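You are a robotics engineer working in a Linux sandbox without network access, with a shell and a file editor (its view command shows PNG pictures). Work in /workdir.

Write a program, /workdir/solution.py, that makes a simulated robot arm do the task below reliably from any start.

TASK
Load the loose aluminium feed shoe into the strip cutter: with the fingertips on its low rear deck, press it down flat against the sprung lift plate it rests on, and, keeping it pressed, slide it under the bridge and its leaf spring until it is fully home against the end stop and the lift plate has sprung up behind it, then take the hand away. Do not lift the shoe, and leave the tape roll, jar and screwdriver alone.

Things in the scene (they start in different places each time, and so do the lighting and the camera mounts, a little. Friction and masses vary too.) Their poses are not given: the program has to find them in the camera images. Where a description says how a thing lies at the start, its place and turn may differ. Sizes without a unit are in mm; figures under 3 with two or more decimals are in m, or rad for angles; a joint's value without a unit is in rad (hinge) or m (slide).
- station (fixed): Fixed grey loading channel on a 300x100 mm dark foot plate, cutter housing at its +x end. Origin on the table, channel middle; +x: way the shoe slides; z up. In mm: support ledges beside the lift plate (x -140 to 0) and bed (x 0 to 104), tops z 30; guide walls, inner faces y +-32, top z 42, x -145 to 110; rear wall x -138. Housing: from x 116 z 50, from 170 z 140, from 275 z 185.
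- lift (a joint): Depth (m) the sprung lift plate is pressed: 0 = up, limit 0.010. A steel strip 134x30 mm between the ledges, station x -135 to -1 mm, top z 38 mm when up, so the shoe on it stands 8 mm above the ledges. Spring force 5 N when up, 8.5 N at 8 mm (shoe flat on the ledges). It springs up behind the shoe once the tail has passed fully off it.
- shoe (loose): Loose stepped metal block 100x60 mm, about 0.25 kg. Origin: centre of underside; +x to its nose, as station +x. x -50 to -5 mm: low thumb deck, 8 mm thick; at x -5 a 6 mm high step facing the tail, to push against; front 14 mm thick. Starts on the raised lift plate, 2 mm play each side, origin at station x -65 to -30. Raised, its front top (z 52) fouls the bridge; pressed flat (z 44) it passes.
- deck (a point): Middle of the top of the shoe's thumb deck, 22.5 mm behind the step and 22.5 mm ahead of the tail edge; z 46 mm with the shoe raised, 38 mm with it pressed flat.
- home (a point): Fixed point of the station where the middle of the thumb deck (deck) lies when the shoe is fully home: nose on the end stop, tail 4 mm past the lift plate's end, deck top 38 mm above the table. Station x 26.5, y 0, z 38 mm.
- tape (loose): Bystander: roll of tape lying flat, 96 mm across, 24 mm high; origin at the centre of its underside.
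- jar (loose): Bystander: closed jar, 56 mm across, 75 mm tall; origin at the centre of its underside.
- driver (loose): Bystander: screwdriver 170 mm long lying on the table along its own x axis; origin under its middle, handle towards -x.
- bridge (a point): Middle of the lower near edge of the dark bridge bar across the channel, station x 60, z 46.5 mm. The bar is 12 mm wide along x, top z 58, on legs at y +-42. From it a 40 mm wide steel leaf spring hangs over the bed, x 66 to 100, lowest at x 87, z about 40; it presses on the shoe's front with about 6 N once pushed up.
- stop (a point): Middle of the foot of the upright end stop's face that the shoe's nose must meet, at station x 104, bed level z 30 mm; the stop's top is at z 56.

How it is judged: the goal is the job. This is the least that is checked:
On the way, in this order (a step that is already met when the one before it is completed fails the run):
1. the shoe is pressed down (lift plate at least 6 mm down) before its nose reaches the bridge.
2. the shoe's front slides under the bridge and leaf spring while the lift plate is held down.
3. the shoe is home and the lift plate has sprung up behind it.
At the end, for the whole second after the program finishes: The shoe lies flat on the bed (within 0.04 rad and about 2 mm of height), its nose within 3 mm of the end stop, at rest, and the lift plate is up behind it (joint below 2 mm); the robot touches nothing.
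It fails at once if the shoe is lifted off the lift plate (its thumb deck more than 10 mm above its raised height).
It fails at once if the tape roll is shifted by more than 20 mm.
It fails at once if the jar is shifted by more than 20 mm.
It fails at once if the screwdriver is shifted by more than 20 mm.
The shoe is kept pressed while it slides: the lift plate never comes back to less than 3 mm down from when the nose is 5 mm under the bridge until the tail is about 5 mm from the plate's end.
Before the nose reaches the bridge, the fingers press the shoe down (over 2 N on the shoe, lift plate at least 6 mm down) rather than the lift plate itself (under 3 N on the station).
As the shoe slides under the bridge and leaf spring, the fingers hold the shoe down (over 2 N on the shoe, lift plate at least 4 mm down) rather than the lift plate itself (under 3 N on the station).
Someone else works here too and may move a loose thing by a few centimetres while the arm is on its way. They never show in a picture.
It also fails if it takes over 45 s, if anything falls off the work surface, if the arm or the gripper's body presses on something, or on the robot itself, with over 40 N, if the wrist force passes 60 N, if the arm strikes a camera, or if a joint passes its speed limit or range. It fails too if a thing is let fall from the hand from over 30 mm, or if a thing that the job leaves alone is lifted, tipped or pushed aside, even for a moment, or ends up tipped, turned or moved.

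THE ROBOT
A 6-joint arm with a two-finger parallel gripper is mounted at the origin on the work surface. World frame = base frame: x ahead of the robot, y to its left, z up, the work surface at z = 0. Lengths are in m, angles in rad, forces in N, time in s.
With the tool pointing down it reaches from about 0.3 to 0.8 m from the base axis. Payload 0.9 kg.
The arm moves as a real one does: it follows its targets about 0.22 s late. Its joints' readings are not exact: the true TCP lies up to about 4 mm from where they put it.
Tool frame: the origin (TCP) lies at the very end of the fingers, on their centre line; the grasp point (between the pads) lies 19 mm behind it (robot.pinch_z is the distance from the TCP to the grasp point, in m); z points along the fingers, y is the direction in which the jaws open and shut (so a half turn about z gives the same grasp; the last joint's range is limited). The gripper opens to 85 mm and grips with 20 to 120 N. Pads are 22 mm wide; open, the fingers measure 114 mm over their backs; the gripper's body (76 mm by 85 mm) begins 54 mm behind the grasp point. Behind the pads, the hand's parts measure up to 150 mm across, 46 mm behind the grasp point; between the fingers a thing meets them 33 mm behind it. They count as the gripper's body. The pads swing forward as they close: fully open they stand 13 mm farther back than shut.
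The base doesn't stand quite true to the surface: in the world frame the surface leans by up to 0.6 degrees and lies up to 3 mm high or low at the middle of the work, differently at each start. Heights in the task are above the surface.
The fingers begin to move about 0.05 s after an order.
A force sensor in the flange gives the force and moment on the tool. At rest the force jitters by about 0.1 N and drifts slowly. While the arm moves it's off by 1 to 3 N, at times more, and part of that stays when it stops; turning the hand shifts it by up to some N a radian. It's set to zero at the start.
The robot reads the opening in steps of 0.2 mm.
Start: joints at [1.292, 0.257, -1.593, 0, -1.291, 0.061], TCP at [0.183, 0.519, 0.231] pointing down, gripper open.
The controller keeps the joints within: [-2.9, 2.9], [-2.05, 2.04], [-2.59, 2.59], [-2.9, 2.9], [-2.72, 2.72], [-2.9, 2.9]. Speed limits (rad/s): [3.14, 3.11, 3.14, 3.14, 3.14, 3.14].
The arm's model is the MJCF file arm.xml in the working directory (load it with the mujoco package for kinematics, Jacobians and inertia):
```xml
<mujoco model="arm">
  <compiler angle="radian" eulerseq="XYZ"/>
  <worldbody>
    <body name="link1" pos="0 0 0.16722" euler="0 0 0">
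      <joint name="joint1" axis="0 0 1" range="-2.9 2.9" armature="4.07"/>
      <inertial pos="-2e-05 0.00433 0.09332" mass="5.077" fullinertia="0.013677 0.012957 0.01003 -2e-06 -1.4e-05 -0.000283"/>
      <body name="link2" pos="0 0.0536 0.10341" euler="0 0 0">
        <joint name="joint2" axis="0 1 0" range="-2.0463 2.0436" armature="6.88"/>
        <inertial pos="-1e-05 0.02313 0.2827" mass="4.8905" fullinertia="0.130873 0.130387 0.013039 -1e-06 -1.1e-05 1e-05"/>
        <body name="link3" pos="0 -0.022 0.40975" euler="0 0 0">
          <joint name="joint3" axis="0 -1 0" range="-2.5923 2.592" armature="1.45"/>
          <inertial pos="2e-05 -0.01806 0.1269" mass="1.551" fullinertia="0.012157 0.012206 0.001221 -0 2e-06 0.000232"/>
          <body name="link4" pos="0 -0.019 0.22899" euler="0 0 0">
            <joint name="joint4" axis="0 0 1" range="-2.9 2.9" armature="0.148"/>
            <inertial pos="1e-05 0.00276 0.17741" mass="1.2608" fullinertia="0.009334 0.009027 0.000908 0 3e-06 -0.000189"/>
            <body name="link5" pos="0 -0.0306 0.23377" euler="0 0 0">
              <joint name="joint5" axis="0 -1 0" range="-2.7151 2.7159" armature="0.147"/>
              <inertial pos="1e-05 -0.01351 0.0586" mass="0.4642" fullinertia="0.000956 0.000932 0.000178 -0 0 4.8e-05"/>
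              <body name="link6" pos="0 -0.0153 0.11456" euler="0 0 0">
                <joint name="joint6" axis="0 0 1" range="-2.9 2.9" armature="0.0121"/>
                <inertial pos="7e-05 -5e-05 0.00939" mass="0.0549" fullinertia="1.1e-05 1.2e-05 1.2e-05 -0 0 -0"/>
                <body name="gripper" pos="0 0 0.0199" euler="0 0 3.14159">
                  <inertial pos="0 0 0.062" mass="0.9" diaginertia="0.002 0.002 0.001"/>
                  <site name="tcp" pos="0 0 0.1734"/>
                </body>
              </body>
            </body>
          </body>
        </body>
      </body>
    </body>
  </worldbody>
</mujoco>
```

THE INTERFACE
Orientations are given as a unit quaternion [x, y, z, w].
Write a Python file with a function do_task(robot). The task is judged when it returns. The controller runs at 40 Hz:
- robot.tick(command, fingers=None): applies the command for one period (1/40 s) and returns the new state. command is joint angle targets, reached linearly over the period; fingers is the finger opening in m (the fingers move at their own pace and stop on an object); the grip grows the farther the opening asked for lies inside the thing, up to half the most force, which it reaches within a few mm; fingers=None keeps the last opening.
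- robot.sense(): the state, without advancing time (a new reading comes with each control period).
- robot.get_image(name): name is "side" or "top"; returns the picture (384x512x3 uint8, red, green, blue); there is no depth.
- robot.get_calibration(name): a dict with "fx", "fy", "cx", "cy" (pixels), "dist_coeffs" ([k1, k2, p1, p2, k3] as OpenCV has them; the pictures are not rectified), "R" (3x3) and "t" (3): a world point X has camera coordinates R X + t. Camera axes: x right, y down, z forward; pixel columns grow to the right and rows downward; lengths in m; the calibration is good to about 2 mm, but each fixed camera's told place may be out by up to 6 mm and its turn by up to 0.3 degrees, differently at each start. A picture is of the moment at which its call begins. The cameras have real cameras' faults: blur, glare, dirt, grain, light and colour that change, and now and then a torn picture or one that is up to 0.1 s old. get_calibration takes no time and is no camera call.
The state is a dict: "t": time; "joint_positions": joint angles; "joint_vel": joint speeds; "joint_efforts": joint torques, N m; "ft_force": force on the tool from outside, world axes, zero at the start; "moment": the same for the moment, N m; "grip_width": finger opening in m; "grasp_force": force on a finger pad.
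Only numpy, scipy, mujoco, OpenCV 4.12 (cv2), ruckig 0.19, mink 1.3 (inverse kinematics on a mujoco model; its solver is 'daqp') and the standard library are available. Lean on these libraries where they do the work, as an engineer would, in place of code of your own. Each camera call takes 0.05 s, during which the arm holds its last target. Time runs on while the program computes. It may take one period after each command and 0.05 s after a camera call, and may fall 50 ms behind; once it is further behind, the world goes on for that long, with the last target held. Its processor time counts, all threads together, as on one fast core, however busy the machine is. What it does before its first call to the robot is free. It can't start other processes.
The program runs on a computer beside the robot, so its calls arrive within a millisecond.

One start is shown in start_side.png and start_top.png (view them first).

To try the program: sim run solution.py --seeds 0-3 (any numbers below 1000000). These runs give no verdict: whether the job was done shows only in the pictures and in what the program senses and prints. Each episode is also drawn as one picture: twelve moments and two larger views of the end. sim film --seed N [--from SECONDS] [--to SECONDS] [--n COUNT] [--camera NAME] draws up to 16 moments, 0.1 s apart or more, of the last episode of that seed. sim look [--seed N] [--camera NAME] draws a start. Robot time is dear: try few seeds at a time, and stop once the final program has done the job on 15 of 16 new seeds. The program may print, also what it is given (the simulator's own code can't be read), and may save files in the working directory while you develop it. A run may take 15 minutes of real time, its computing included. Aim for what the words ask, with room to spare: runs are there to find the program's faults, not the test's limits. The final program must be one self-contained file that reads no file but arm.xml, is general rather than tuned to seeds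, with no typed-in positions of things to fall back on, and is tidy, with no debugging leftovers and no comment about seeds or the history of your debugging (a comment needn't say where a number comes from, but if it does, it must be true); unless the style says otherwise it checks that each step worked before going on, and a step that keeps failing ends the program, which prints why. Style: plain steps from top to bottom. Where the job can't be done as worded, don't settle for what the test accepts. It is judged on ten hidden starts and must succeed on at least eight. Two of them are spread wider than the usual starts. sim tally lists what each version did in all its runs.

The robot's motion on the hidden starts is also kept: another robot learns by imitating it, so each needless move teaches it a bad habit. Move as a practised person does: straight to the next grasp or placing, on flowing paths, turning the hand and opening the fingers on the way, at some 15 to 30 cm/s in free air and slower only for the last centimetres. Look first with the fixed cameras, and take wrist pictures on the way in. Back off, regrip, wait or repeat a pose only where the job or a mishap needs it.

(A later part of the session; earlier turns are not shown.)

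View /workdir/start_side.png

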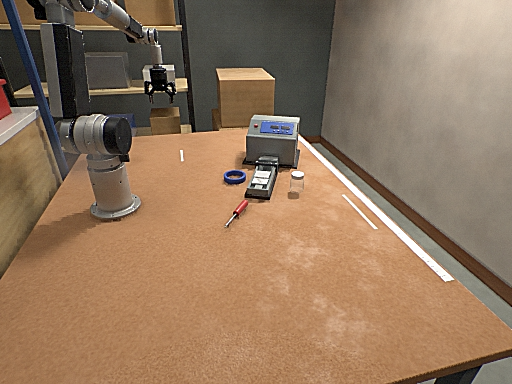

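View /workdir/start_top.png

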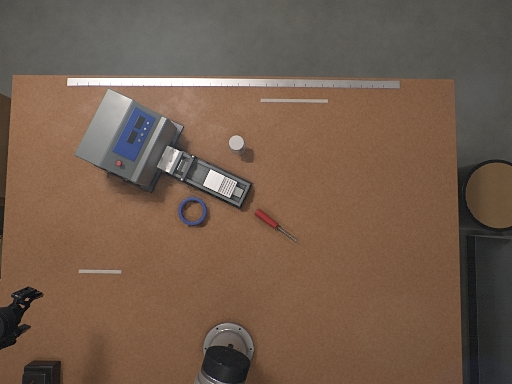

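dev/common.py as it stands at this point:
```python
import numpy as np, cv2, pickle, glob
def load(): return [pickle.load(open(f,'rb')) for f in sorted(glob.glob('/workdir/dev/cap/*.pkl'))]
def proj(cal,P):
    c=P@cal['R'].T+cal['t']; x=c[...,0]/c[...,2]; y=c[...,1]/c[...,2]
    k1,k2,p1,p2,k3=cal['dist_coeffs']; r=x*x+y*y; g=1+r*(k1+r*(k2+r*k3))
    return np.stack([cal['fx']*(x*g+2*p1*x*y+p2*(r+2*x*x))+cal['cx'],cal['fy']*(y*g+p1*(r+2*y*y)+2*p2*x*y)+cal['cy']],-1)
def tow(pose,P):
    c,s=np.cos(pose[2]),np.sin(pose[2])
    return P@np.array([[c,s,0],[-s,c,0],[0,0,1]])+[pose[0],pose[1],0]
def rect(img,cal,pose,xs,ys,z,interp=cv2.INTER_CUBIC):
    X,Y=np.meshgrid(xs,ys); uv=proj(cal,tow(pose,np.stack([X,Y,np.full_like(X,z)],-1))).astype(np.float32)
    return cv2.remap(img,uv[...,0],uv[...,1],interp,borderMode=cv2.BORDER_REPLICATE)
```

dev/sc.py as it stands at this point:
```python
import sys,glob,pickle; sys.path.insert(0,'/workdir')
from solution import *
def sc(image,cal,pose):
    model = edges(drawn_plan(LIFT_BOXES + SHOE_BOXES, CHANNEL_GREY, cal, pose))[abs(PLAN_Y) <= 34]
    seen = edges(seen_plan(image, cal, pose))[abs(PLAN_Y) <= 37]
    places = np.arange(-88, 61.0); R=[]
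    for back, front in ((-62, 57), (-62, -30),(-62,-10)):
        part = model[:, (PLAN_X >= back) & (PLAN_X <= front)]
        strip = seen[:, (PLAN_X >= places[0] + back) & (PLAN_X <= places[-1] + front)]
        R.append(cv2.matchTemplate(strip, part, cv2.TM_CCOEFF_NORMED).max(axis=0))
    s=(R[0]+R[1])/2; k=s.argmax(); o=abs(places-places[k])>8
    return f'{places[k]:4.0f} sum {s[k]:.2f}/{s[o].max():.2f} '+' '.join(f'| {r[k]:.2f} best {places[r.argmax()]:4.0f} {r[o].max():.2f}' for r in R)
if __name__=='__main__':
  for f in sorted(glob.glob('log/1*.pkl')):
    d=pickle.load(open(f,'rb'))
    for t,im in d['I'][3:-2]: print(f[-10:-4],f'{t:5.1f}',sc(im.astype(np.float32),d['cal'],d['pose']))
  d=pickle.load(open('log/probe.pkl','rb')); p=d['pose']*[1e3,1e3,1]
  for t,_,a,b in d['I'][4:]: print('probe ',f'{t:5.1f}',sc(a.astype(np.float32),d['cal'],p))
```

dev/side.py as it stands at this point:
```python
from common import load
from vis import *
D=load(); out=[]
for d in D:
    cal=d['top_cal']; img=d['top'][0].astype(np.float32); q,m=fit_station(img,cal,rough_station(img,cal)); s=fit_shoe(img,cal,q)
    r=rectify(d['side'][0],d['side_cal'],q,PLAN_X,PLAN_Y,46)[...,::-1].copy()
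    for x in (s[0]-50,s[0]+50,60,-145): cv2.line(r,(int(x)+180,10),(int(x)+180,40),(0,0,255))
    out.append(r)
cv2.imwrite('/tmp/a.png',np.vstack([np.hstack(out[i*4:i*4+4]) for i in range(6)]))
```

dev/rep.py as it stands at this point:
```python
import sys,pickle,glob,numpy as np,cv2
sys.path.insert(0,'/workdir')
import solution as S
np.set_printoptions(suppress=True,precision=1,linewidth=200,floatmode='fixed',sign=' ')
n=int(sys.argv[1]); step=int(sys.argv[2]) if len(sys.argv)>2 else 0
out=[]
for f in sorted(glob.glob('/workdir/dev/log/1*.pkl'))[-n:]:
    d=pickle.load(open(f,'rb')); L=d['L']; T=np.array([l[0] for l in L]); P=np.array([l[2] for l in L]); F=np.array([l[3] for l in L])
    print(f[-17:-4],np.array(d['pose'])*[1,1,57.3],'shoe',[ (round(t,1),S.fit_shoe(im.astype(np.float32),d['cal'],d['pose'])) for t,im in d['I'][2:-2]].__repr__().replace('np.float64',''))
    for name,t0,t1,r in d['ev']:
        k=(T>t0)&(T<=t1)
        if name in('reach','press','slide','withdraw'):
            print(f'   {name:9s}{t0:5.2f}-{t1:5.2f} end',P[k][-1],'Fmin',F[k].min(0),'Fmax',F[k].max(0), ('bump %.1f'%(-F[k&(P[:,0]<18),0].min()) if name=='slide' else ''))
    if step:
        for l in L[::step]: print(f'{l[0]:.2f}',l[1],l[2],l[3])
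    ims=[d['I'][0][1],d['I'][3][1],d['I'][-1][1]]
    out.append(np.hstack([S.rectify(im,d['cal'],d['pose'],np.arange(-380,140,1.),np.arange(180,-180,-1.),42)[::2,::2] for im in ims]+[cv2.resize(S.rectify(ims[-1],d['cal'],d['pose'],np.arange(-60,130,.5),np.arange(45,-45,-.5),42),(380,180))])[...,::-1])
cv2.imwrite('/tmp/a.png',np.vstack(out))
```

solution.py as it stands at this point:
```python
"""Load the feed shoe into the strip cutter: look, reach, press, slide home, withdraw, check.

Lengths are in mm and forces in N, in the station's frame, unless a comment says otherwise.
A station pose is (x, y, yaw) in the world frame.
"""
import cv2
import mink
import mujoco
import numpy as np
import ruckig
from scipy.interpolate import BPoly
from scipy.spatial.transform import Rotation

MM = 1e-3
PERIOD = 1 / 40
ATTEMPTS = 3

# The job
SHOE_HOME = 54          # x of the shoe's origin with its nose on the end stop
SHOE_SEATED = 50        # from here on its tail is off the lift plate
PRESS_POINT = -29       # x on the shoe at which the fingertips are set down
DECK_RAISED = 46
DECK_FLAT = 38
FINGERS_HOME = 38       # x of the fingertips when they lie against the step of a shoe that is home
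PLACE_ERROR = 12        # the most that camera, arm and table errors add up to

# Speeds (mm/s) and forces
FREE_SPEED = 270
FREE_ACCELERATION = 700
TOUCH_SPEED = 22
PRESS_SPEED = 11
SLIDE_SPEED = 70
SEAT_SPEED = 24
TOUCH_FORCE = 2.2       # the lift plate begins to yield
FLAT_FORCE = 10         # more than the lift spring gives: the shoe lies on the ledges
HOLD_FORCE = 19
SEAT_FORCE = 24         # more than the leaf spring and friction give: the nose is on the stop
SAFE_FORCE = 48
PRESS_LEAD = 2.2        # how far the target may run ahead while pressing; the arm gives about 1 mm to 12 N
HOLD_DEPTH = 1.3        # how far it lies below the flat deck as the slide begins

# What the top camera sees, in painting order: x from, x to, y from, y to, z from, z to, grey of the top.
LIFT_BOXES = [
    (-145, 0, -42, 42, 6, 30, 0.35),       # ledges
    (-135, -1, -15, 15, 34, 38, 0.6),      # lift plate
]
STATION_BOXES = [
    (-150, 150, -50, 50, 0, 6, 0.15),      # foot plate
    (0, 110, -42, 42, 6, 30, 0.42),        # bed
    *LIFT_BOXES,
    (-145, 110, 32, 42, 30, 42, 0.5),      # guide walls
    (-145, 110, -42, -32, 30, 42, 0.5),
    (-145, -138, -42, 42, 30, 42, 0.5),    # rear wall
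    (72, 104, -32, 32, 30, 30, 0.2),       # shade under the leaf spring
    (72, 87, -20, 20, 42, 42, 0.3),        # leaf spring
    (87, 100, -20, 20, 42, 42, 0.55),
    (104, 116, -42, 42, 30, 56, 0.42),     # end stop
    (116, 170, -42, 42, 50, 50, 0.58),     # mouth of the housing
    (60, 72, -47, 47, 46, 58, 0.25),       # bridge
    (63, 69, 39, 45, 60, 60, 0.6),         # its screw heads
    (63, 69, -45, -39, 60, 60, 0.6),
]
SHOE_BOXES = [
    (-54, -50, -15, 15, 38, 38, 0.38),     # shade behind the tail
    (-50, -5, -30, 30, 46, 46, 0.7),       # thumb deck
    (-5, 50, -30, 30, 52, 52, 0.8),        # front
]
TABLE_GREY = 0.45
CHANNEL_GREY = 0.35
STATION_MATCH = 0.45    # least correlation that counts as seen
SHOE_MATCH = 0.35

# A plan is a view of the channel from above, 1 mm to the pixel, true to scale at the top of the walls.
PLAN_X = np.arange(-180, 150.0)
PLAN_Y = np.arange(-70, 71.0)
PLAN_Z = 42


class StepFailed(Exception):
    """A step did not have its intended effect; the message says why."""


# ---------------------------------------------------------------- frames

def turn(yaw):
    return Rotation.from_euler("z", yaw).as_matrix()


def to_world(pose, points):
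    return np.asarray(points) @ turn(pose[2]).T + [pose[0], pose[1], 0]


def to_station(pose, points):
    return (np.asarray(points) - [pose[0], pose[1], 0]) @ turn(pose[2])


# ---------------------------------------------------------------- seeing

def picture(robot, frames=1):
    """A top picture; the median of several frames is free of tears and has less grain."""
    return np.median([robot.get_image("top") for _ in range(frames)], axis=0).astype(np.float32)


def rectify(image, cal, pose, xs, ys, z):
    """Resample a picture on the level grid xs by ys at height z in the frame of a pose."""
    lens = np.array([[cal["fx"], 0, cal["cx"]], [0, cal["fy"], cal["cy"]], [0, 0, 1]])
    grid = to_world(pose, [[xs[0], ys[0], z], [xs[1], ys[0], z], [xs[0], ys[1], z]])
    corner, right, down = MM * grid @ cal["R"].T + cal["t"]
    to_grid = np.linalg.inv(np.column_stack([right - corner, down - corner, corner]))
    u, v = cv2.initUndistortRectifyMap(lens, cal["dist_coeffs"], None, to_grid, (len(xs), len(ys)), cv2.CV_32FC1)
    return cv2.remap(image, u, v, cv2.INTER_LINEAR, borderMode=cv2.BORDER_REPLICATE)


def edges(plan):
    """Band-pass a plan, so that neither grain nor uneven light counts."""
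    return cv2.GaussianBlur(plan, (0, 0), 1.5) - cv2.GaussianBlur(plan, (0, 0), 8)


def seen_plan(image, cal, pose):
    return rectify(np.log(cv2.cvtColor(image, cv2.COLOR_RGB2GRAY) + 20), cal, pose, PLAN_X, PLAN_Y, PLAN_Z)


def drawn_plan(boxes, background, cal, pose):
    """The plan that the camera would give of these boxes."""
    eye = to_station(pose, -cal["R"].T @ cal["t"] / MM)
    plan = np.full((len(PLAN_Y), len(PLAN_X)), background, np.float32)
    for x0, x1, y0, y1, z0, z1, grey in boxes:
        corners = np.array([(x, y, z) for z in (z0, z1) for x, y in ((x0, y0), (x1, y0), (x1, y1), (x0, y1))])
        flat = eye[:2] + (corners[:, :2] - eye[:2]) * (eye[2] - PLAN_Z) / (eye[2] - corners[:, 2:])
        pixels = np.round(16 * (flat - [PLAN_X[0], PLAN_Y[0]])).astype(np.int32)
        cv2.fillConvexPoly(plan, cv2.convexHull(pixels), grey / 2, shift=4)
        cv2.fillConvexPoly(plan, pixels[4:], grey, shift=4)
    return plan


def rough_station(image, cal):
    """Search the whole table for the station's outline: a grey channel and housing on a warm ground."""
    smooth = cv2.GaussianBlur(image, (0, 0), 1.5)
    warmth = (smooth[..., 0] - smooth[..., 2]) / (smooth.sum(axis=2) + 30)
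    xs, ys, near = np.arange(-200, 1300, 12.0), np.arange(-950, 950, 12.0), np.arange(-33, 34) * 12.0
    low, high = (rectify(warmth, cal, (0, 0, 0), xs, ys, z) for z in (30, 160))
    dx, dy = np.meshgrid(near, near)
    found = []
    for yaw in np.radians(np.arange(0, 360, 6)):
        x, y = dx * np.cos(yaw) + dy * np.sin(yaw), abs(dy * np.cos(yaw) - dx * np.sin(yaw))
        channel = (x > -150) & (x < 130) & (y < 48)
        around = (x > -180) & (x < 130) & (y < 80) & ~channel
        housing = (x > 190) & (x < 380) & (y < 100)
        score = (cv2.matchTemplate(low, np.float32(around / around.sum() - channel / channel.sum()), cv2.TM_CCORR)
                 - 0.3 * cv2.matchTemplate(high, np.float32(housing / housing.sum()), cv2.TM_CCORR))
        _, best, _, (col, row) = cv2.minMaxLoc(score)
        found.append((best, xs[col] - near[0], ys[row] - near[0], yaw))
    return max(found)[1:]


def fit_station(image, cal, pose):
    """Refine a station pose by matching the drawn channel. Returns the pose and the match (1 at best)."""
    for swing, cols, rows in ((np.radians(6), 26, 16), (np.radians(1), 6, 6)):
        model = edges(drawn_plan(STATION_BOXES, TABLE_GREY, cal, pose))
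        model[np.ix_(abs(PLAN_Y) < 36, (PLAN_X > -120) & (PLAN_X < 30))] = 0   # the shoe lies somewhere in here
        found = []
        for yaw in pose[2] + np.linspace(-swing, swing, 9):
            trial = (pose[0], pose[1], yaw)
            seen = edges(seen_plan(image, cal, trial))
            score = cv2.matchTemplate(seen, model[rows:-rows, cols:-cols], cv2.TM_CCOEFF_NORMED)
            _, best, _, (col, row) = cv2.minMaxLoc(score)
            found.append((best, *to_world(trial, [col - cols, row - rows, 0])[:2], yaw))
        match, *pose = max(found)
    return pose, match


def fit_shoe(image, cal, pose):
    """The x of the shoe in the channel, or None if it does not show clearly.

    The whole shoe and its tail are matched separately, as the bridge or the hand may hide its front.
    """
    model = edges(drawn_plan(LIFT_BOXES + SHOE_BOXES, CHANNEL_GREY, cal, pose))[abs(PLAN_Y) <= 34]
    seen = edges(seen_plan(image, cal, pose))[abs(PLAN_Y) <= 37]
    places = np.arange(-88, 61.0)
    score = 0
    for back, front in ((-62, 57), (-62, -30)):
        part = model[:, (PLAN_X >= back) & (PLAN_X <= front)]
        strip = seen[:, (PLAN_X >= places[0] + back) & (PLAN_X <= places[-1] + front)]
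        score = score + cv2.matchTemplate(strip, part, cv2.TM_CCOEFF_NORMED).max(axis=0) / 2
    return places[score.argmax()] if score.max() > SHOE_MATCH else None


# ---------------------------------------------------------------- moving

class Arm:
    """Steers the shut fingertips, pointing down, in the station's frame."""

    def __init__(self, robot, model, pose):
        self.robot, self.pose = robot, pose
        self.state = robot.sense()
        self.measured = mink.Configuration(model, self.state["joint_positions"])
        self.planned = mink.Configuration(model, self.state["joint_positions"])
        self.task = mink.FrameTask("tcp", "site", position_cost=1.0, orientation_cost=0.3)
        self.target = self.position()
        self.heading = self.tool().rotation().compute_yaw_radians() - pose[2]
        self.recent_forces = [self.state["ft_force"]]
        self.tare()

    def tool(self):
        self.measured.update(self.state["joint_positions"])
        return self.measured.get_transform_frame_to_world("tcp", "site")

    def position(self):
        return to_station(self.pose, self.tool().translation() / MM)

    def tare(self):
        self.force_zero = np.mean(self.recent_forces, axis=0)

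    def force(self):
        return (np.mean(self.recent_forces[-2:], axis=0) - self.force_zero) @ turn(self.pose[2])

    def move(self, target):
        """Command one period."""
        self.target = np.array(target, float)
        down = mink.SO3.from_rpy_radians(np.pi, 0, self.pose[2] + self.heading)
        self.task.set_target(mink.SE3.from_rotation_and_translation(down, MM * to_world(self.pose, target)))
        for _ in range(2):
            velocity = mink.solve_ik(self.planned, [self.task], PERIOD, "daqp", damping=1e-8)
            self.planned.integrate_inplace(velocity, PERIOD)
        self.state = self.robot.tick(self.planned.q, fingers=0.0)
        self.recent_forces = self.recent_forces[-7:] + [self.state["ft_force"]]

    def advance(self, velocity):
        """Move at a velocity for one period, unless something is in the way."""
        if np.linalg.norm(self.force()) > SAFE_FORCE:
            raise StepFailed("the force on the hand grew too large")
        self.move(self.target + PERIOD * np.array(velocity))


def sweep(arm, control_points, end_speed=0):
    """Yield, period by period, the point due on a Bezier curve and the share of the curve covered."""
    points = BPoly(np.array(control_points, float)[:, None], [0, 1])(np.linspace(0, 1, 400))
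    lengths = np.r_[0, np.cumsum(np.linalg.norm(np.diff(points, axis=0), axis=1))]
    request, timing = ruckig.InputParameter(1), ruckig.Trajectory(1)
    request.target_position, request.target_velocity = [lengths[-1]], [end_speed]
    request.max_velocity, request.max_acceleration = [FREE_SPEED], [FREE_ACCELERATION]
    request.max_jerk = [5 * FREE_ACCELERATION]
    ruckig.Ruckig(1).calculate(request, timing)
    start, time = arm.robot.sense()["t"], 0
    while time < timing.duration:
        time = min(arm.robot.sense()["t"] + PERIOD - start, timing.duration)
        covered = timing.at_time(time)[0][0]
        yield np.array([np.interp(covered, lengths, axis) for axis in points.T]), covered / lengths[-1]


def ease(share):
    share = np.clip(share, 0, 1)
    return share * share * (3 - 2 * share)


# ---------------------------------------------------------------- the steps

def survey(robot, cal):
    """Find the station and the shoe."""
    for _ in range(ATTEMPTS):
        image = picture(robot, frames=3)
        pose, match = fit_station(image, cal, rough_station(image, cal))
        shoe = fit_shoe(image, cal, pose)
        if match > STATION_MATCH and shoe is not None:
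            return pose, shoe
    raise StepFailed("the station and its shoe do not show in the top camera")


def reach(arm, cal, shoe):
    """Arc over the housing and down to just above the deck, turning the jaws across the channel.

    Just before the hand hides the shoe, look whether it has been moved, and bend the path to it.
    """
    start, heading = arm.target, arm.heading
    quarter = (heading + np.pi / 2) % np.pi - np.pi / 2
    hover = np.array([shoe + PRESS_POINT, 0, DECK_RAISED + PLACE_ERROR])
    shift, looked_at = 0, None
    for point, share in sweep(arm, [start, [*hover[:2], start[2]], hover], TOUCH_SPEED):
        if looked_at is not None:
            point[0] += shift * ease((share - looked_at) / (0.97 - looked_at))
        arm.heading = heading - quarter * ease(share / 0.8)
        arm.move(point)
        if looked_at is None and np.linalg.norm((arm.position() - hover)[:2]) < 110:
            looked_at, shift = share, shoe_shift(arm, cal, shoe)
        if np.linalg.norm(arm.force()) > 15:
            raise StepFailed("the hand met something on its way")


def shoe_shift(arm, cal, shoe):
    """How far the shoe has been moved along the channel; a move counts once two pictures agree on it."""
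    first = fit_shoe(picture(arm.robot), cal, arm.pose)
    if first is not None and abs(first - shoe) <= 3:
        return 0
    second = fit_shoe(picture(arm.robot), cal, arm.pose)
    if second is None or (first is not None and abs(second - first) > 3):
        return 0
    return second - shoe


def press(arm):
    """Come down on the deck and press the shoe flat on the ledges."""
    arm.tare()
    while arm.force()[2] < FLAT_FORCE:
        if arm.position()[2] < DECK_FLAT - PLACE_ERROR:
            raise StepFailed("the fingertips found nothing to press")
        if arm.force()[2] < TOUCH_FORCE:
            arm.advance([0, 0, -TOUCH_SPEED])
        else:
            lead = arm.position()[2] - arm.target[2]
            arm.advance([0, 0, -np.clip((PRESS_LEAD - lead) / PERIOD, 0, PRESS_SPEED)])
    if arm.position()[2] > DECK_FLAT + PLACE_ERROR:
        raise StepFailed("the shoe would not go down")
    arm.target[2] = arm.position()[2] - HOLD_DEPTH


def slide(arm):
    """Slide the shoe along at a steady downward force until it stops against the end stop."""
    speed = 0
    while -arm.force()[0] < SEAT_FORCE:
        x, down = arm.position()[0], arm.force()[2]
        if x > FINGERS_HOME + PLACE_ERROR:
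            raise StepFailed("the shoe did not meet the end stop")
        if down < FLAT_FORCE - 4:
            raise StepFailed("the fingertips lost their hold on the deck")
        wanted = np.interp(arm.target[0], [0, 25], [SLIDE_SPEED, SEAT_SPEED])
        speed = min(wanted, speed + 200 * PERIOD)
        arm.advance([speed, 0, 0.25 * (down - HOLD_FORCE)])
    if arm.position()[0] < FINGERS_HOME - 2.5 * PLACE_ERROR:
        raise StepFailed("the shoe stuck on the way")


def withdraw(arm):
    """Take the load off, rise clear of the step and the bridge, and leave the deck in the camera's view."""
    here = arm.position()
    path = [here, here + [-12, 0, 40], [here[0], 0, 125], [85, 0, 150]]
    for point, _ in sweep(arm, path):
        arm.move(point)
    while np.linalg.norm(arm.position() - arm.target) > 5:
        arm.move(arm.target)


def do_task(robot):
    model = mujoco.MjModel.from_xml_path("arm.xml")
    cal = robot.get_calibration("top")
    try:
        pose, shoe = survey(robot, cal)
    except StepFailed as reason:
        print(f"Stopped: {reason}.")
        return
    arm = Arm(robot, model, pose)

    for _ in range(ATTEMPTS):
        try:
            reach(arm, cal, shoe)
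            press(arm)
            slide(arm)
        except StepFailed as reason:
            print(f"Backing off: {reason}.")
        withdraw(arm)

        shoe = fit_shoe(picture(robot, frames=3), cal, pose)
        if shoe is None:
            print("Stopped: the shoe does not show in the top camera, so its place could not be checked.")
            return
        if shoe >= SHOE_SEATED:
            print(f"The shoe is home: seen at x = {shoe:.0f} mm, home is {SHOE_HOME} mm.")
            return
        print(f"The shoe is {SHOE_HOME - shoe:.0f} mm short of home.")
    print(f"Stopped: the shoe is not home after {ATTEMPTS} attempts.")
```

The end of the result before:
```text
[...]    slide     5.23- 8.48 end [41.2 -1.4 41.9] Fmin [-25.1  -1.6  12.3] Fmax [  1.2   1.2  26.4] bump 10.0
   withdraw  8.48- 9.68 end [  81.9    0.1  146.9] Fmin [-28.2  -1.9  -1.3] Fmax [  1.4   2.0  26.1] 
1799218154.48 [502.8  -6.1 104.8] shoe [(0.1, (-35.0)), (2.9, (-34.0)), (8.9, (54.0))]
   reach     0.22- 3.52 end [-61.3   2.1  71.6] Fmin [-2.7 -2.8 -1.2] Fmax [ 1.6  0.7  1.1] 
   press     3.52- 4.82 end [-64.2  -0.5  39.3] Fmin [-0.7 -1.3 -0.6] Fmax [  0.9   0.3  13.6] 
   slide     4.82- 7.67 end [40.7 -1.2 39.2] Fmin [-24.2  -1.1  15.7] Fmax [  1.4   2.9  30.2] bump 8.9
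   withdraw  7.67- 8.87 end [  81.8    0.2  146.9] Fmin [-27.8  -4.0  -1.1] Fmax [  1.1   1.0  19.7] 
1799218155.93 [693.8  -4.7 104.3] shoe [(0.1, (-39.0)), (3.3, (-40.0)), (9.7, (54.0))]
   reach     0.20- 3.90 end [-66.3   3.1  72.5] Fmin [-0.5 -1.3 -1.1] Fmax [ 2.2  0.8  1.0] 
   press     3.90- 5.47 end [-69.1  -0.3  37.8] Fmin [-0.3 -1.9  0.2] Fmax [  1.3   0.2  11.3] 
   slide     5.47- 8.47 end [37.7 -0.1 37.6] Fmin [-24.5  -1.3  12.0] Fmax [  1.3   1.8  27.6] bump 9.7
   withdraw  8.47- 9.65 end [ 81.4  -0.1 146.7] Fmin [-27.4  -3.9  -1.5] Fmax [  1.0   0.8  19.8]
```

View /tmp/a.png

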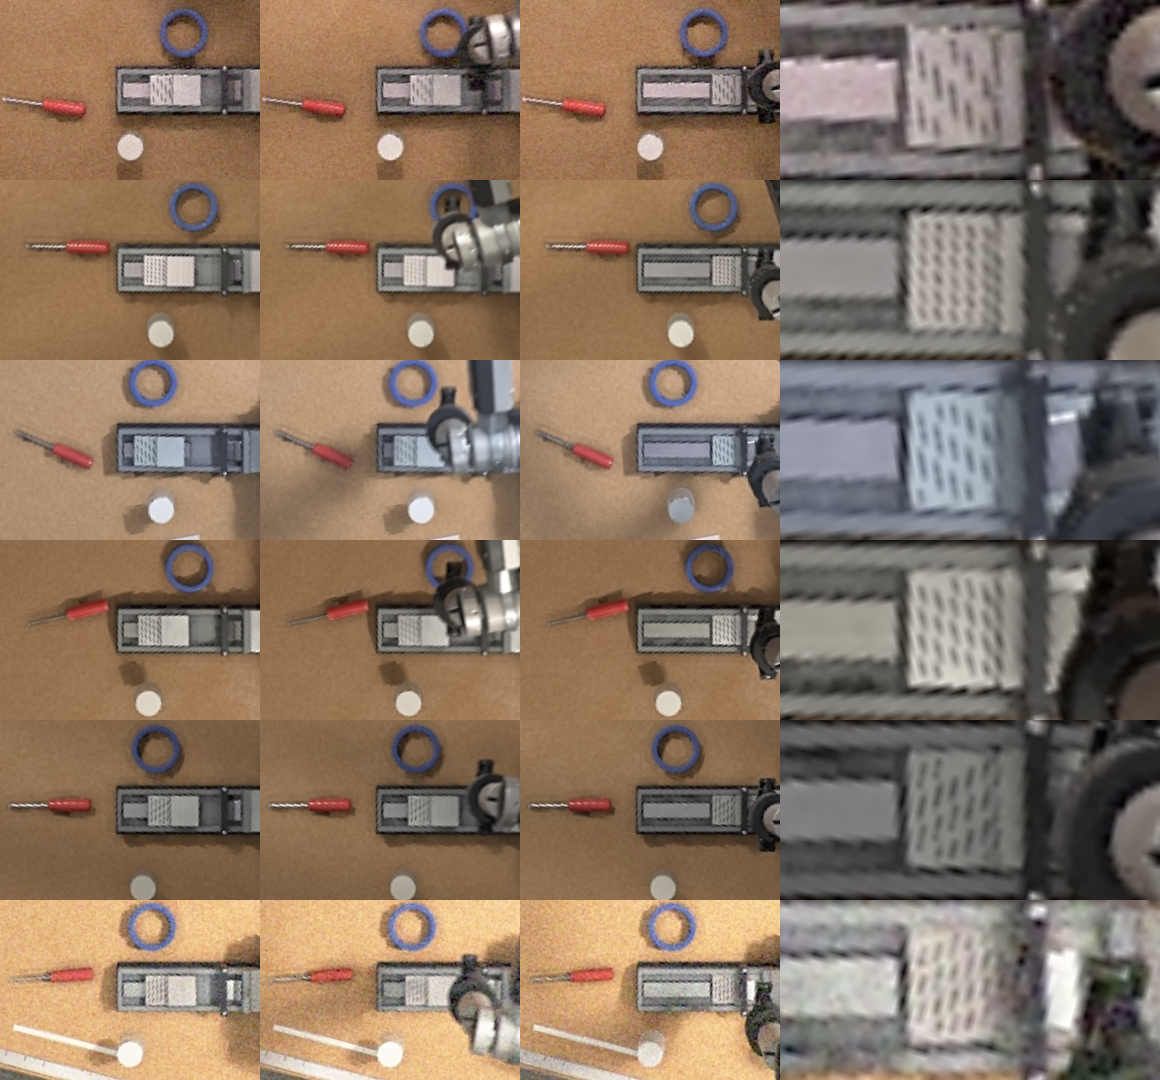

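```bash
cd /workdir/dev; cat > margin.py <<'E'
import sys,glob,pickle; sys.path.insert(0,'/workdir')
from solution import *
from common import load
import sc
def rough(image, cal):
    smooth = cv2.GaussianBlur(image, (0, 0), 1.5)
    warmth = (smooth[..., 0] - smooth[..., 2]) / (smooth.sum(axis=2) + 30)
    xs, ys, near = np.arange(-200, 1300, 12.0), np.arange(-950, 950, 12.0), np.arange(-33, 34) * 12.0
    low, high = (rectify(warmth, cal, (0, 0, 0), xs, ys, z) for z in (30, 160))
    dx, dy = np.meshgrid(near, near); A=[]
    for yaw in np.radians(np.arange(0, 360, 6)):
        x, y = dx * np.cos(yaw) + dy * np.sin(yaw), abs(dy * np.cos(yaw) - dx * np.sin(yaw))
        channel = (x > -150) & (x < 130) & (y < 48)
        around = (x > -180) & (x < 130) & (y < 80) & ~channel
        housing = (x > 190) & (x < 380) & (y < 100)
        A.append(cv2.matchTemplate(low, np.float32(around / around.sum() - channel / channel.sum()), cv2.TM_CCORR)- 0.3 * cv2.matchTemplate(high, np.float32(housing / housing.sum()), cv2.TM_CCORR))
    A=np.array(A); k=np.unravel_index(A.argmax(),A.shape); b=A.max()
    for da in range(-3,4): A[(k[0]+da)%60,max(k[1]-6,0):k[1]+7,max(k[2]-6,0):k[2]+7]=-9
    j=np.unravel_index(A.argmax(),A.shape); p=(xs[j[2]]-near[0],ys[j[1]]-near[0],np.radians(j[0]*6))
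    return round(b,3),round(A.max(),3),np.array(j)-k,round(fit_station(image,cal,p)[1],2)
for d in load(): print(*rough(d['top'][0].astype(np.float32),d['top_cal']))
for f in sorted(glob.glob('log/1*.pkl')):
    d=pickle.load(open(f,'rb')); q=d['L'][len(d['L'])//2][4]
    print(sc.sc(d['I'][3][1].astype(np.float32),d['cal'],d['pose'])[:19],sc.sc(d['I'][-1][1].astype(np.float32),d['cal'],d['pose'])[:19],'q6',q[5].round(2),'pred',(0.06+q[0]-1.292-(d['pose'][2]-1.231)).round(2))
E
python margin.py
```

```text
0.126 0.119 [45 22 12] 0.12
0.174 0.116 [-1 -7  2] 0.36
0.163 0.125 [46 20 10] 0.12
0.157 0.108 [ 0 -7  1] 0.59
0.17 0.129 [46 22  9] 0.23
0.178 0.146 [45 23  6] 0.21
0.151 0.104 [-1 -7 -1] 0.54
0.157 0.1 [ 1 -7  2] 0.56
0.146 0.126 [45 22  6] 0.15
0.145 0.105 [-15  22  -4] 0.31
0.165 0.118 [46 24  8] 0.21
0.171 0.117 [ 0 -7 -2] 0.47
0.1 0.074 [46 21 10] 0.18
0.141 0.114 [-1 -7 -2] 0.38
0.144 0.095 [ 0 -7  2] 0.51
0.163 0.122 [45 23 11] 0.13
0.135 0.099 [-1 -7 -1] 0.53
0.172 0.13 [45 22  4] 0.2
0.157 0.143 [45 22 10] 0.11
0.141 0.092 [ 1 -7 -2] 0.53
0.162 0.12 [ 0 -7  0] 0.54
0.151 0.113 [46 20  9] 0.19
0.145 0.098 [ 0 -7  0] 0.47
0.149 0.125 [45 23  9] 0.18
 -44 sum 0.64/0.32    54 sum 0.48/0.12  q6 -1.24 pred -1.24
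 -54 sum 0.75/0.59    54 sum 0.55/0.06  q6 -1.77 pred -1.77
 -62 sum 0.65/0.36    54 sum 0.51/0.11  q6 -1.99 pred -1.99
 -30 sum 0.71/0.33    54 sum 0.46/0.08  q6 -1.62 pred -1.62
 -43 sum 0.65/0.41    54 sum 0.51/0.18  q6 -1.43 pred -1.43
 -63 sum 0.65/0.48    54 sum 0.47/0.11  q6 -1.58 pred -1.59
 -54 sum 0.67/0.40    54 sum 0.45/0.10  q6 -1.54 pred -1.54
 -34 sum 0.76/0.42    54 sum 0.49/0.07  q6 -1.89 pred -1.9
 -40 sum 0.55/0.33    54 sum 0.35/0.09  q6 -1.87 pred -1.87
```

```bash
cd /workdir/dev; cat > panel.py <<'E'
import sys; sys.path.insert(0,'/workdir')
from solution import *
from common import load
M=[]
for d in load():
    cal=d['top_cal']; img=d['top'][0].astype(np.float32); q,m=fit_station(img,cal,rough_station(img,cal))
    M.append(rectify(img,cal,q,np.arange(100,450,.5),np.arange(-150,150,.5),162))
m=np.mean(M,0)[...,::-1].astype(np.uint8).copy()
for x in range(100,450,25): cv2.putText(m,str(x),((x-100)*2,20),0,.4,(0,0,255)); cv2.line(m,((x-100)*2,0),((x-100)*2,40),(0,0,255))
for y in range(-125,150,25): cv2.putText(m,str(y),(0,(y+150)*2),0,.4,(0,0,255)); cv2.line(m,(0,(y+150)*2),(60,(y+150)*2),(0,0,255))
cv2.imwrite('/tmp/a.png',m)
E
python panel.py
```

View /tmp/a.png

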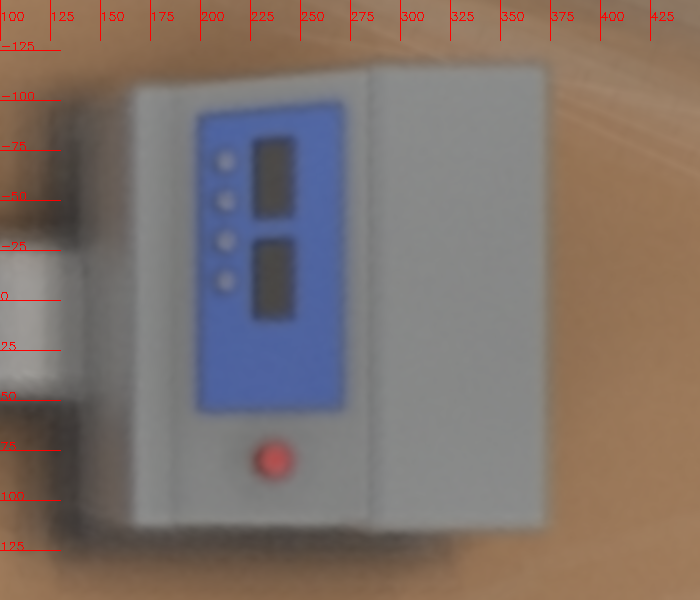

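```bash
cd /workdir; python - <<'E'
s=open('solution.py').read()
a=s.index('def rough_station'); b=s.index('def fit_station')
s=s[:a]+'''def rough_station(image, cal):
    """Search the whole table for the station: a grey channel on a warm ground, a blue panel on a grey housing."""
    smooth = cv2.GaussianBlur(image, (0, 0), 1.5)
    warmth = (smooth[..., 0] - smooth[..., 2]) / (smooth.sum(axis=2) + 30)
    xs, ys, near = np.arange(-200, 1300, 12.0), np.arange(-950, 950, 12.0), np.arange(-33, 34) * 12.0
    low, high = np.abs(rectify(warmth, cal, (0, 0, 0), xs, ys, 30)), rectify(warmth, cal, (0, 0, 0), xs, ys, 162)
    dx, dy = np.meshgrid(near, near)
    found = []
    for yaw in np.radians(np.arange(0, 360, 6)):
        x, y = dx * np.cos(yaw) + dy * np.sin(yaw), dy * np.cos(yaw) - dx * np.sin(yaw)
        channel = (x > -150) & (x < 130) & (abs(y) < 48)
        ground = (x > -180) & (x < 130) & (abs(y) < 80) & ~channel
        panel = (x > 198) & (x < 272) & (y > -95) & (y < 55)
        housing = (x > 170) & (x < 370) & (abs(y) < 110) & ~panel
        score = contrast(low, ground, channel) + 0.5 * contrast(high, housing, panel)
        _, best, _, (col, row) = cv2.minMaxLoc(score)
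        found.append((best, xs[col] - near[0], ys[row] - near[0], yaw))
    return max(found)[1:]


'''+s[b:]
s=s.replace('''def rough_station''','''def contrast(plan, more, less):
    """At each place on a plan, the mean under one mask less the mean under another."""
    return cv2.matchTemplate(plan, np.float32(more / more.sum() - less / less.sum()), cv2.TM_CCORR)


def rough_station''')
s=s.replace('''def fit_shoe(image, cal, pose):
    """The x of the shoe in the channel, or None if it does not show clearly.
''','''def fit_shoe(image, cal, pose):
    """The x of the shoe in the channel, and the match (1 at best).
''')
s=s.replace("    return places[score.argmax()] if score.max() > SHOE_MATCH else None","    return places[score.argmax()], score.max()")
s=s.replace('''STATION_MATCH = 0.45    # least correlation that counts as seen
SHOE_MATCH = 0.35
''','''CLEAR_MATCH = 0.45      # least correlation that counts as seen
PARTIAL_MATCH = 0.28    # the same for a shoe with its front under the bridge
''')
s=s.replace('''        pose, match = fit_station(image, cal, rough_station(image, cal))
        shoe = fit_shoe(image, cal, pose)
        if match > STATION_MATCH and shoe is not None:
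''','''        pose, station_match = fit_station(image, cal, rough_station(image, cal))
        shoe, shoe_match = fit_shoe(image, cal, pose)
        if min(station_match, shoe_match) > CLEAR_MATCH:
''')
# camera position helper
s=s.replace('''# ---------------------------------------------------------------- seeing
''','''def as_seen_at(height, points, cal, pose):
    """Where the camera's rays through points in the station's frame meet a level plane."""
    eye = to_station(pose, -cal["R"].T @ cal["t"] / MM)
    return eye[:2] + (points[:, :2] - eye[:2]) * (eye[2] - height) / (eye[2] - points[:, 2:])


# ---------------------------------------------------------------- seeing
''')
s=s.replace('''    eye = to_station(pose, -cal["R"].T @ cal["t"] / MM)
    plan = np.full''','''    plan = np.full''')
s=s.replace('''        flat = eye[:2] + (corners[:, :2] - eye[:2]) * (eye[2] - PLAN_Z) / (eye[2] - corners[:, 2:])
        pixels = np.round(16 * (flat - [PLAN_X[0], PLAN_Y[0]])).astype(np.int32)
''','''        pixels = np.round(16 * (as_seen_at(PLAN_Z, corners, cal, pose) - [PLAN_X[0], PLAN_Y[0]])).astype(np.int32)
''')
a=s.index('def reach('); b=s.index('def press(')
s=s[:a]+'''def reach(arm, cal, shoe):
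    """Arc over the housing and down to just above the deck, turning the jaws across the channel.

    Just before the hand hides the shoe, look whether it has been moved, and bend the path to it.
    """
    hover = np.array([shoe + PRESS_POINT, 0, DECK_RAISED + PLACE_ERROR])
    path = [arm.target, [*hover[:2], arm.target[2] + 20], hover]
    heading, hand_turn = arm.heading, arm.turn_to_square(hover)
    shift, looked_at = 0, None
    for point, share in sweep(arm, path, TOUCH_SPEED):
        if looked_at is not None:
            point[0] += shift * ease((share - looked_at) / (1 - looked_at))
        arm.heading = heading + hand_turn * ease(share / 0.8)
        arm.move(point)
        if np.linalg.norm(arm.force()) > KNOCK_FORCE:
            raise StepFailed("the hand met something on its way")
        hand_and_wrist = as_seen_at(DECK_RAISED, arm.position() + [[0, 0, 100], [0, 0, 330]], cal, arm.pose)
        if looked_at is None and np.linalg.norm(hand_and_wrist - hover[:2], axis=1).min() < LAST_LOOK:
            looked_at, shift = share, shoe_shift(arm, cal, shoe)


def shoe_shift(arm, cal, shoe):
    """How far the shoe has been moved along the channel; a move counts once two pictures agree on it."""
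    first, first_match = fit_shoe(picture(arm.robot), cal, arm.pose)
    if abs(first - shoe) <= 3:
        return 0
    second, second_match = fit_shoe(picture(arm.robot), cal, arm.pose)
    agreed = abs(second - first) <= 3 and min(first_match, second_match) > CLEAR_MATCH
    return second - shoe if agreed else 0


'''+s[b:]
s=s.replace('''    def move(self, target):''','''    def turn_to_square(self, goal):
        """The least turn that sets the jaws across the channel at a goal and keeps the last joint in range."""
        here, there = to_world(self.pose, [self.target, goal])
        last_joint = self.planned.q[5] + np.arctan2(there[1], there[0]) - np.arctan2(here[1], here[0])
        turns = [halves * np.pi - self.heading for halves in range(-3, 4)]
        return min((angle for angle in turns if abs(last_joint - angle) < LAST_JOINT_RANGE), key=abs)

    def move(self, target):''')
s=s.replace("PRESS_POINT = -29       # x on the shoe at which the fingertips are set down","PRESS_POINT = -27.5     # x on the shoe of the middle of the thumb deck")
s=s.replace('''add up to
''','''add up to
LAST_LOOK = 115         # the hand this near the deck, as the camera sees it, is about to hide the shoe
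LAST_JOINT_RANGE = 2.65  # rad, with room to spare
''')
s=s.replace("SAFE_FORCE = 48\n","KNOCK_FORCE = 15        # in free air\nSAFE_FORCE = 48         # in contact\n")
s=s.replace('''    path = [here, here + [-12, 0, 40], [here[0], 0, 125], [85, 0, 150]]
''','''    top = max(150, here[2] + 60)
    path = [here, here + [-12, 0, 40], [*here[:2], top - 25], [85, 0, top]]
''')
s=s.replace('''    while np.linalg.norm(arm.position() - arm.target) > 5:
        arm.move(arm.target)
''','''    for _ in range(4):   # the arm trails its target
        arm.move(arm.target)
''')
s=s.replace('''        shoe = fit_shoe(picture(robot, frames=3), cal, pose)
        if shoe is None:
''','''        shoe, match = fit_shoe(picture(robot, frames=3), cal, pose)
        if match < PARTIAL_MATCH:
''')
open('solution.py','w').write(s)
m=open('dev/margin.py').read()
a=m.index('    low, high'); b=m.index('    A=np.array')
m=m[:a]+'''    low, high = np.abs(rectify(warmth, cal, (0, 0, 0), xs, ys, 30)), rectify(warmth, cal, (0, 0, 0), xs, ys, 162)
    dx, dy = np.meshgrid(near, near); A=[]
    for yaw in np.radians(np.arange(0, 360, 6)):
        x, y = dx * np.cos(yaw) + dy * np.sin(yaw), dy * np.cos(yaw) - dx * np.sin(yaw)
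        channel = (x > -150) & (x < 130) & (abs(y) < 48)
        ground = (x > -180) & (x < 130) & (abs(y) < 80) & ~channel
        panel = (x > 198) & (x < 272) & (y > -95) & (y < 55)
        housing = (x > 170) & (x < 370) & (abs(y) < 110) & ~panel
        A.append(contrast(low, ground, channel) + 0.5 * contrast(high, housing, panel))
'''+m[b:m.index('for f in sorted')]
m=m.replace("round(fit_station(image,cal,p)[1],2)","np.round(np.array(fit_station(image,cal,r:=rough_station(image,cal))[0])-r,2),round(fit_station(image,cal,r)[1],2)")
open('dev/margin.py','w').write(m)
E
sed -i "s/S.fit_shoe(im.astype(np.float32),d\['cal'\],d\['pose'\]))/np.round(S.fit_shoe(im.astype(np.float32),d['cal'],d['pose']),2).tolist())/" dev/rep.py
cd dev; python margin.py
```

```text
0.174 0.116 [29  8  4] [-5.42  2.58 -0.02] 0.65
0.2 0.132 [28  9 -3] [ 0.01  0.01 -0.01] 0.65
0.241 0.145 [1 8 3] [ 2.39 -2.07  0.04] 0.69
0.208 0.133 [-1  8  0] [ 1.23 -2.91 -0.03] 0.78
0.244 0.151 [28  8  4] [-0.58  1.29 -0.05] 0.74
0.162 0.117 [31 38 10] [6.7  2.67 0.01] 0.66
0.231 0.167 [1 8 1] [ 4.87 -1.52 -0.  ] 0.79
0.22 0.147 [-1  8 -2] [-5.27 -3.48 -0.06] 0.81
0.226 0.144 [2 8 1] [-3.85 -3.19 -0.03] 0.74
0.217 0.133 [ 1  7 -2] [ 5.79 -2.71  0.04] 0.65
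0.239 0.159 [1 8 2] [ 0.21 -6.32  0.02] 0.78
0.24 0.164 [0 8 2] [-5.04 -2.57 -0.  ] 0.77
0.111 0.085 [1 8 3] [-0.81  8.02 -0.11] 0.77
0.187 0.117 [29  9  3] [-0.56  2.16 -0.01] 0.68
0.16 0.124 [ 1  7 -3] [1.22 2.55 0.01] 0.77
0.226 0.152 [0 9 4] [5.49 7.41 0.01] 0.75
0.19 0.149 [1 8 1] [ 0.99 -0.13 -0.03] 0.79
0.217 0.141 [1 8 1] [ 2.5   3.7  -0.02] 0.72
0.241 0.158 [4 0 1] [6.1  1.94 0.04] 0.7
0.177 0.143 [0 8 3] [ 4.46  0.32 -0.08] 0.8
0.201 0.139 [30 39  3] [-3.97 -1.1   0.02] 0.76
0.228 0.151 [4 0 1] [ 1.87 -0.72  0.05] 0.75
0.224 0.165 [29 12 -1] [-5.22  1.33  0.03] 0.72
0.224 0.15 [0 9 3] [ 0.64  7.24 -0.04] 0.77
```

```bash
cd /workdir; python - <<'E'
s=open('solution.py').read()
s=s.replace("for swing, cols, rows in ((np.radians(6), 26, 16), (np.radians(1), 6, 6)):","for swings, cols, rows in ((np.linspace(-10.5, 10.5, 15), 26, 16), (np.linspace(-1, 1, 9), 6, 6)):")
s=s.replace("pose[2] + np.linspace(-swing, swing, 9)","pose[2] + np.radians(swings)")
open('solution.py','w').write(s)
E
cat > dev/inj1.py <<'E'

_sv=survey
def survey(r,c):
    p,s=_sv(r,c); d=30 if s<-47 else -30; print('true shoe',s,'told',s+d); return p,s+d
E
cat > dev/inj2.py <<'E'

_sl=slide; _n=[0]
def slide(arm):
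    global SEAT_FORCE
    _n[0]+=1; SEAT_FORCE=8 if _n[0]==1 else 24
    _sl(arm)
E
cat solution.py dev/inj1.py dev/wrap_tail.py > dev/moved.py; cat solution.py dev/inj2.py dev/wrap_tail.py > dev/short.py
sim run dev/moved.py --seeds 10-12 | grep -v drawn;  sim run dev/short.py --seeds 13; python dev/rep.py 4
```

View /tmp/a.png

```text
seed 10: ran (9.92 s, 0.07 s of it while the program computed)
  peaks (forces smoothed over 0.04 s; joint_speed as a share of its limit): {'wrist_N': 35.77, 'joint_speed': 0.2}
  printed:
    true shoe -47.0 told -77.0
    The shoe is home: seen at x = 53 mm, home is 54 mm.
    log 1799218351.61
seed 11: ran (10.85 s)
  peaks (forces smoothed over 0.04 s; joint_speed as a share of its limit): {'wrist_N': 36.25, 'joint_speed': 0.21}
  printed:
    true shoe -59.0 told -29.0
    The shoe is home: seen at x = 54 mm, home is 54 mm.
    log 1799218352.63
seed 12: ran (10.03 s, 0.06 s of it while the program computed)
  peaks (forces smoothed over 0.04 s; joint_speed as a share of its limit): {'wrist_N': 38.21, 'joint_speed': 0.17}
  printed:
    true shoe -52.0 told -22.0
    The shoe is home: seen at x = 53 mm, home is 54 mm.
    log 1799218351.13
3 run
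seed 13: stopped at 4.86 s: the program stopped with an error, or used up its computing time (4.86 s, 0.06 s of it while the program computed)
  peaks (forces smoothed over 0.04 s; joint_speed as a share of its limit): {'wrist_N': 9.56, 'joint_speed': 0.2}
  printed:
    Traceback (most recent call last):
      File "/workdir/dev/short.py", line 418, in do_task
        try: _do(_Proxy(robot))
             ~~~^^^^^^^^^^^^^^^
      File "/workdir/dev/short.py", line 376, in do_task
        slide(arm)
        ~~~~~^^^^^
      File "/workdir/dev/short.py", line 412, in g
        t=_R.sense()['t']; r=f(*a,**k); _LOG['ev'].append((n,t,_R.sense()['t'],r)); return r
                             ~^^^^^^^^
      File "/workdir/dev/short.py", line 394, in slide
        _n[0]+=1; SEAT_FORCE=8 if _n[0]==1 else 24
        ^^^^^^^^
    TypeError: can only concatenate str (not "int") to str
    log 1799218363.77
seed 13 drawn, picture: /workdir/pics/film_38_13.png
1 run
1799218351.13 [ 628.2  135.7   73.3] shoe [(0.1, [-52.0, 0.78]), (2.7, [-52.0, 0.8]), (2.8, [-52.0, 0.8]), (8.6, [53.0, 0.71])]
   reach     0.21- 3.28 end [-74.5   1.0  75.5] Fmin [-0.8 -0.8 -1.3] Fmax [ 1.4  1.9  0.9] 
   press     3.28- 4.66 end [-79.3  -0.2  40.5] Fmin [ 0.3 -0.1  0.2] Fmax [  1.7   3.2  12.9] 
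   slide     4.66- 7.36 end [28.2 -1.2 40.3] Fmin [-25.3   2.7  13.7] Fmax [  1.4   6.2  25.3] bump 14.9
   withdraw  7.36- 8.58 end [ 80.5  -0.6 148.4] Fmin [-27.8  -0.4  -0.6] Fmax [  1.7   7.9  29.9] 
1799218351.61 [ 551.0   43.4   71.8] shoe [(0.1, [-47.0, 0.74]), (2.9, [-47.0, 0.62]), (3.0, [-47.0, 0.53]), (8.5, [53.0, 0.58])]
   reach     0.22- 3.49 end [-78.1   3.3  73.4] Fmin [-1.8 -0.7 -1.2] Fmax [ 0.9  1.2  1.4] 
   press     3.49- 4.82 end [-74.3  -0.5  41.5] Fmin [-0.6 -1.3  0.0] Fmax [  0.5   0.9  14.4] 
   slide     4.82- 7.24 end [ 28.0   0.1  41.6] Fmin [-24.2  -1.4  16.6] Fmax [  0.1   1.2  25.5] bump 12.1
   withdraw  7.24- 8.47 end [ 81.7  -0.1 149.3] Fmin [-26.1  -2.6  -0.3] Fmax [  0.6   2.9  27.2] 
1799218352.63 [519.2 -30.0  65.8] shoe [(0.1, [-59.0, 0.73]), (2.9, [-59.0, 0.66]), (2.9, [-59.0, 0.72]), (9.4, [54.0, 0.46])]
   reach     0.15- 3.48 end [-82.0   0.8  74.3] Fmin [-1.0 -1.6 -0.8] Fmax [ 1.2  1.2  2.2] 
   press     3.48- 4.88 end [-86.4  -0.2  36.5] Fmin [-0.4 -0.3 -0.2] Fmax [  0.7   1.8  12.1] 
   slide     4.88- 8.20 end [43.3 -1.6 36.4] Fmin [-26.5  -3.8  17.0] Fmax [  0.3   4.3  25.5] bump 8.9
   withdraw  8.20- 9.40 end [  81.2    0.0  146.2] Fmin [-29.2  -3.4  -1.1] Fmax [  0.7   2.2  26.8] 
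1799218363.77 [ 603.4   84.2   77.5] shoe []
   reach     0.21- 3.46 end [-88.8   3.3  73.0] Fmin [-1.4 -1.5 -0.7] Fmax [ 1.3  0.8  1.5] 
   press     3.46- 4.86 end [-89.2  -0.7  39.9] Fmin [-0.0 -2.2  0.1] Fmax [  1.1   0.5  12.0]
```

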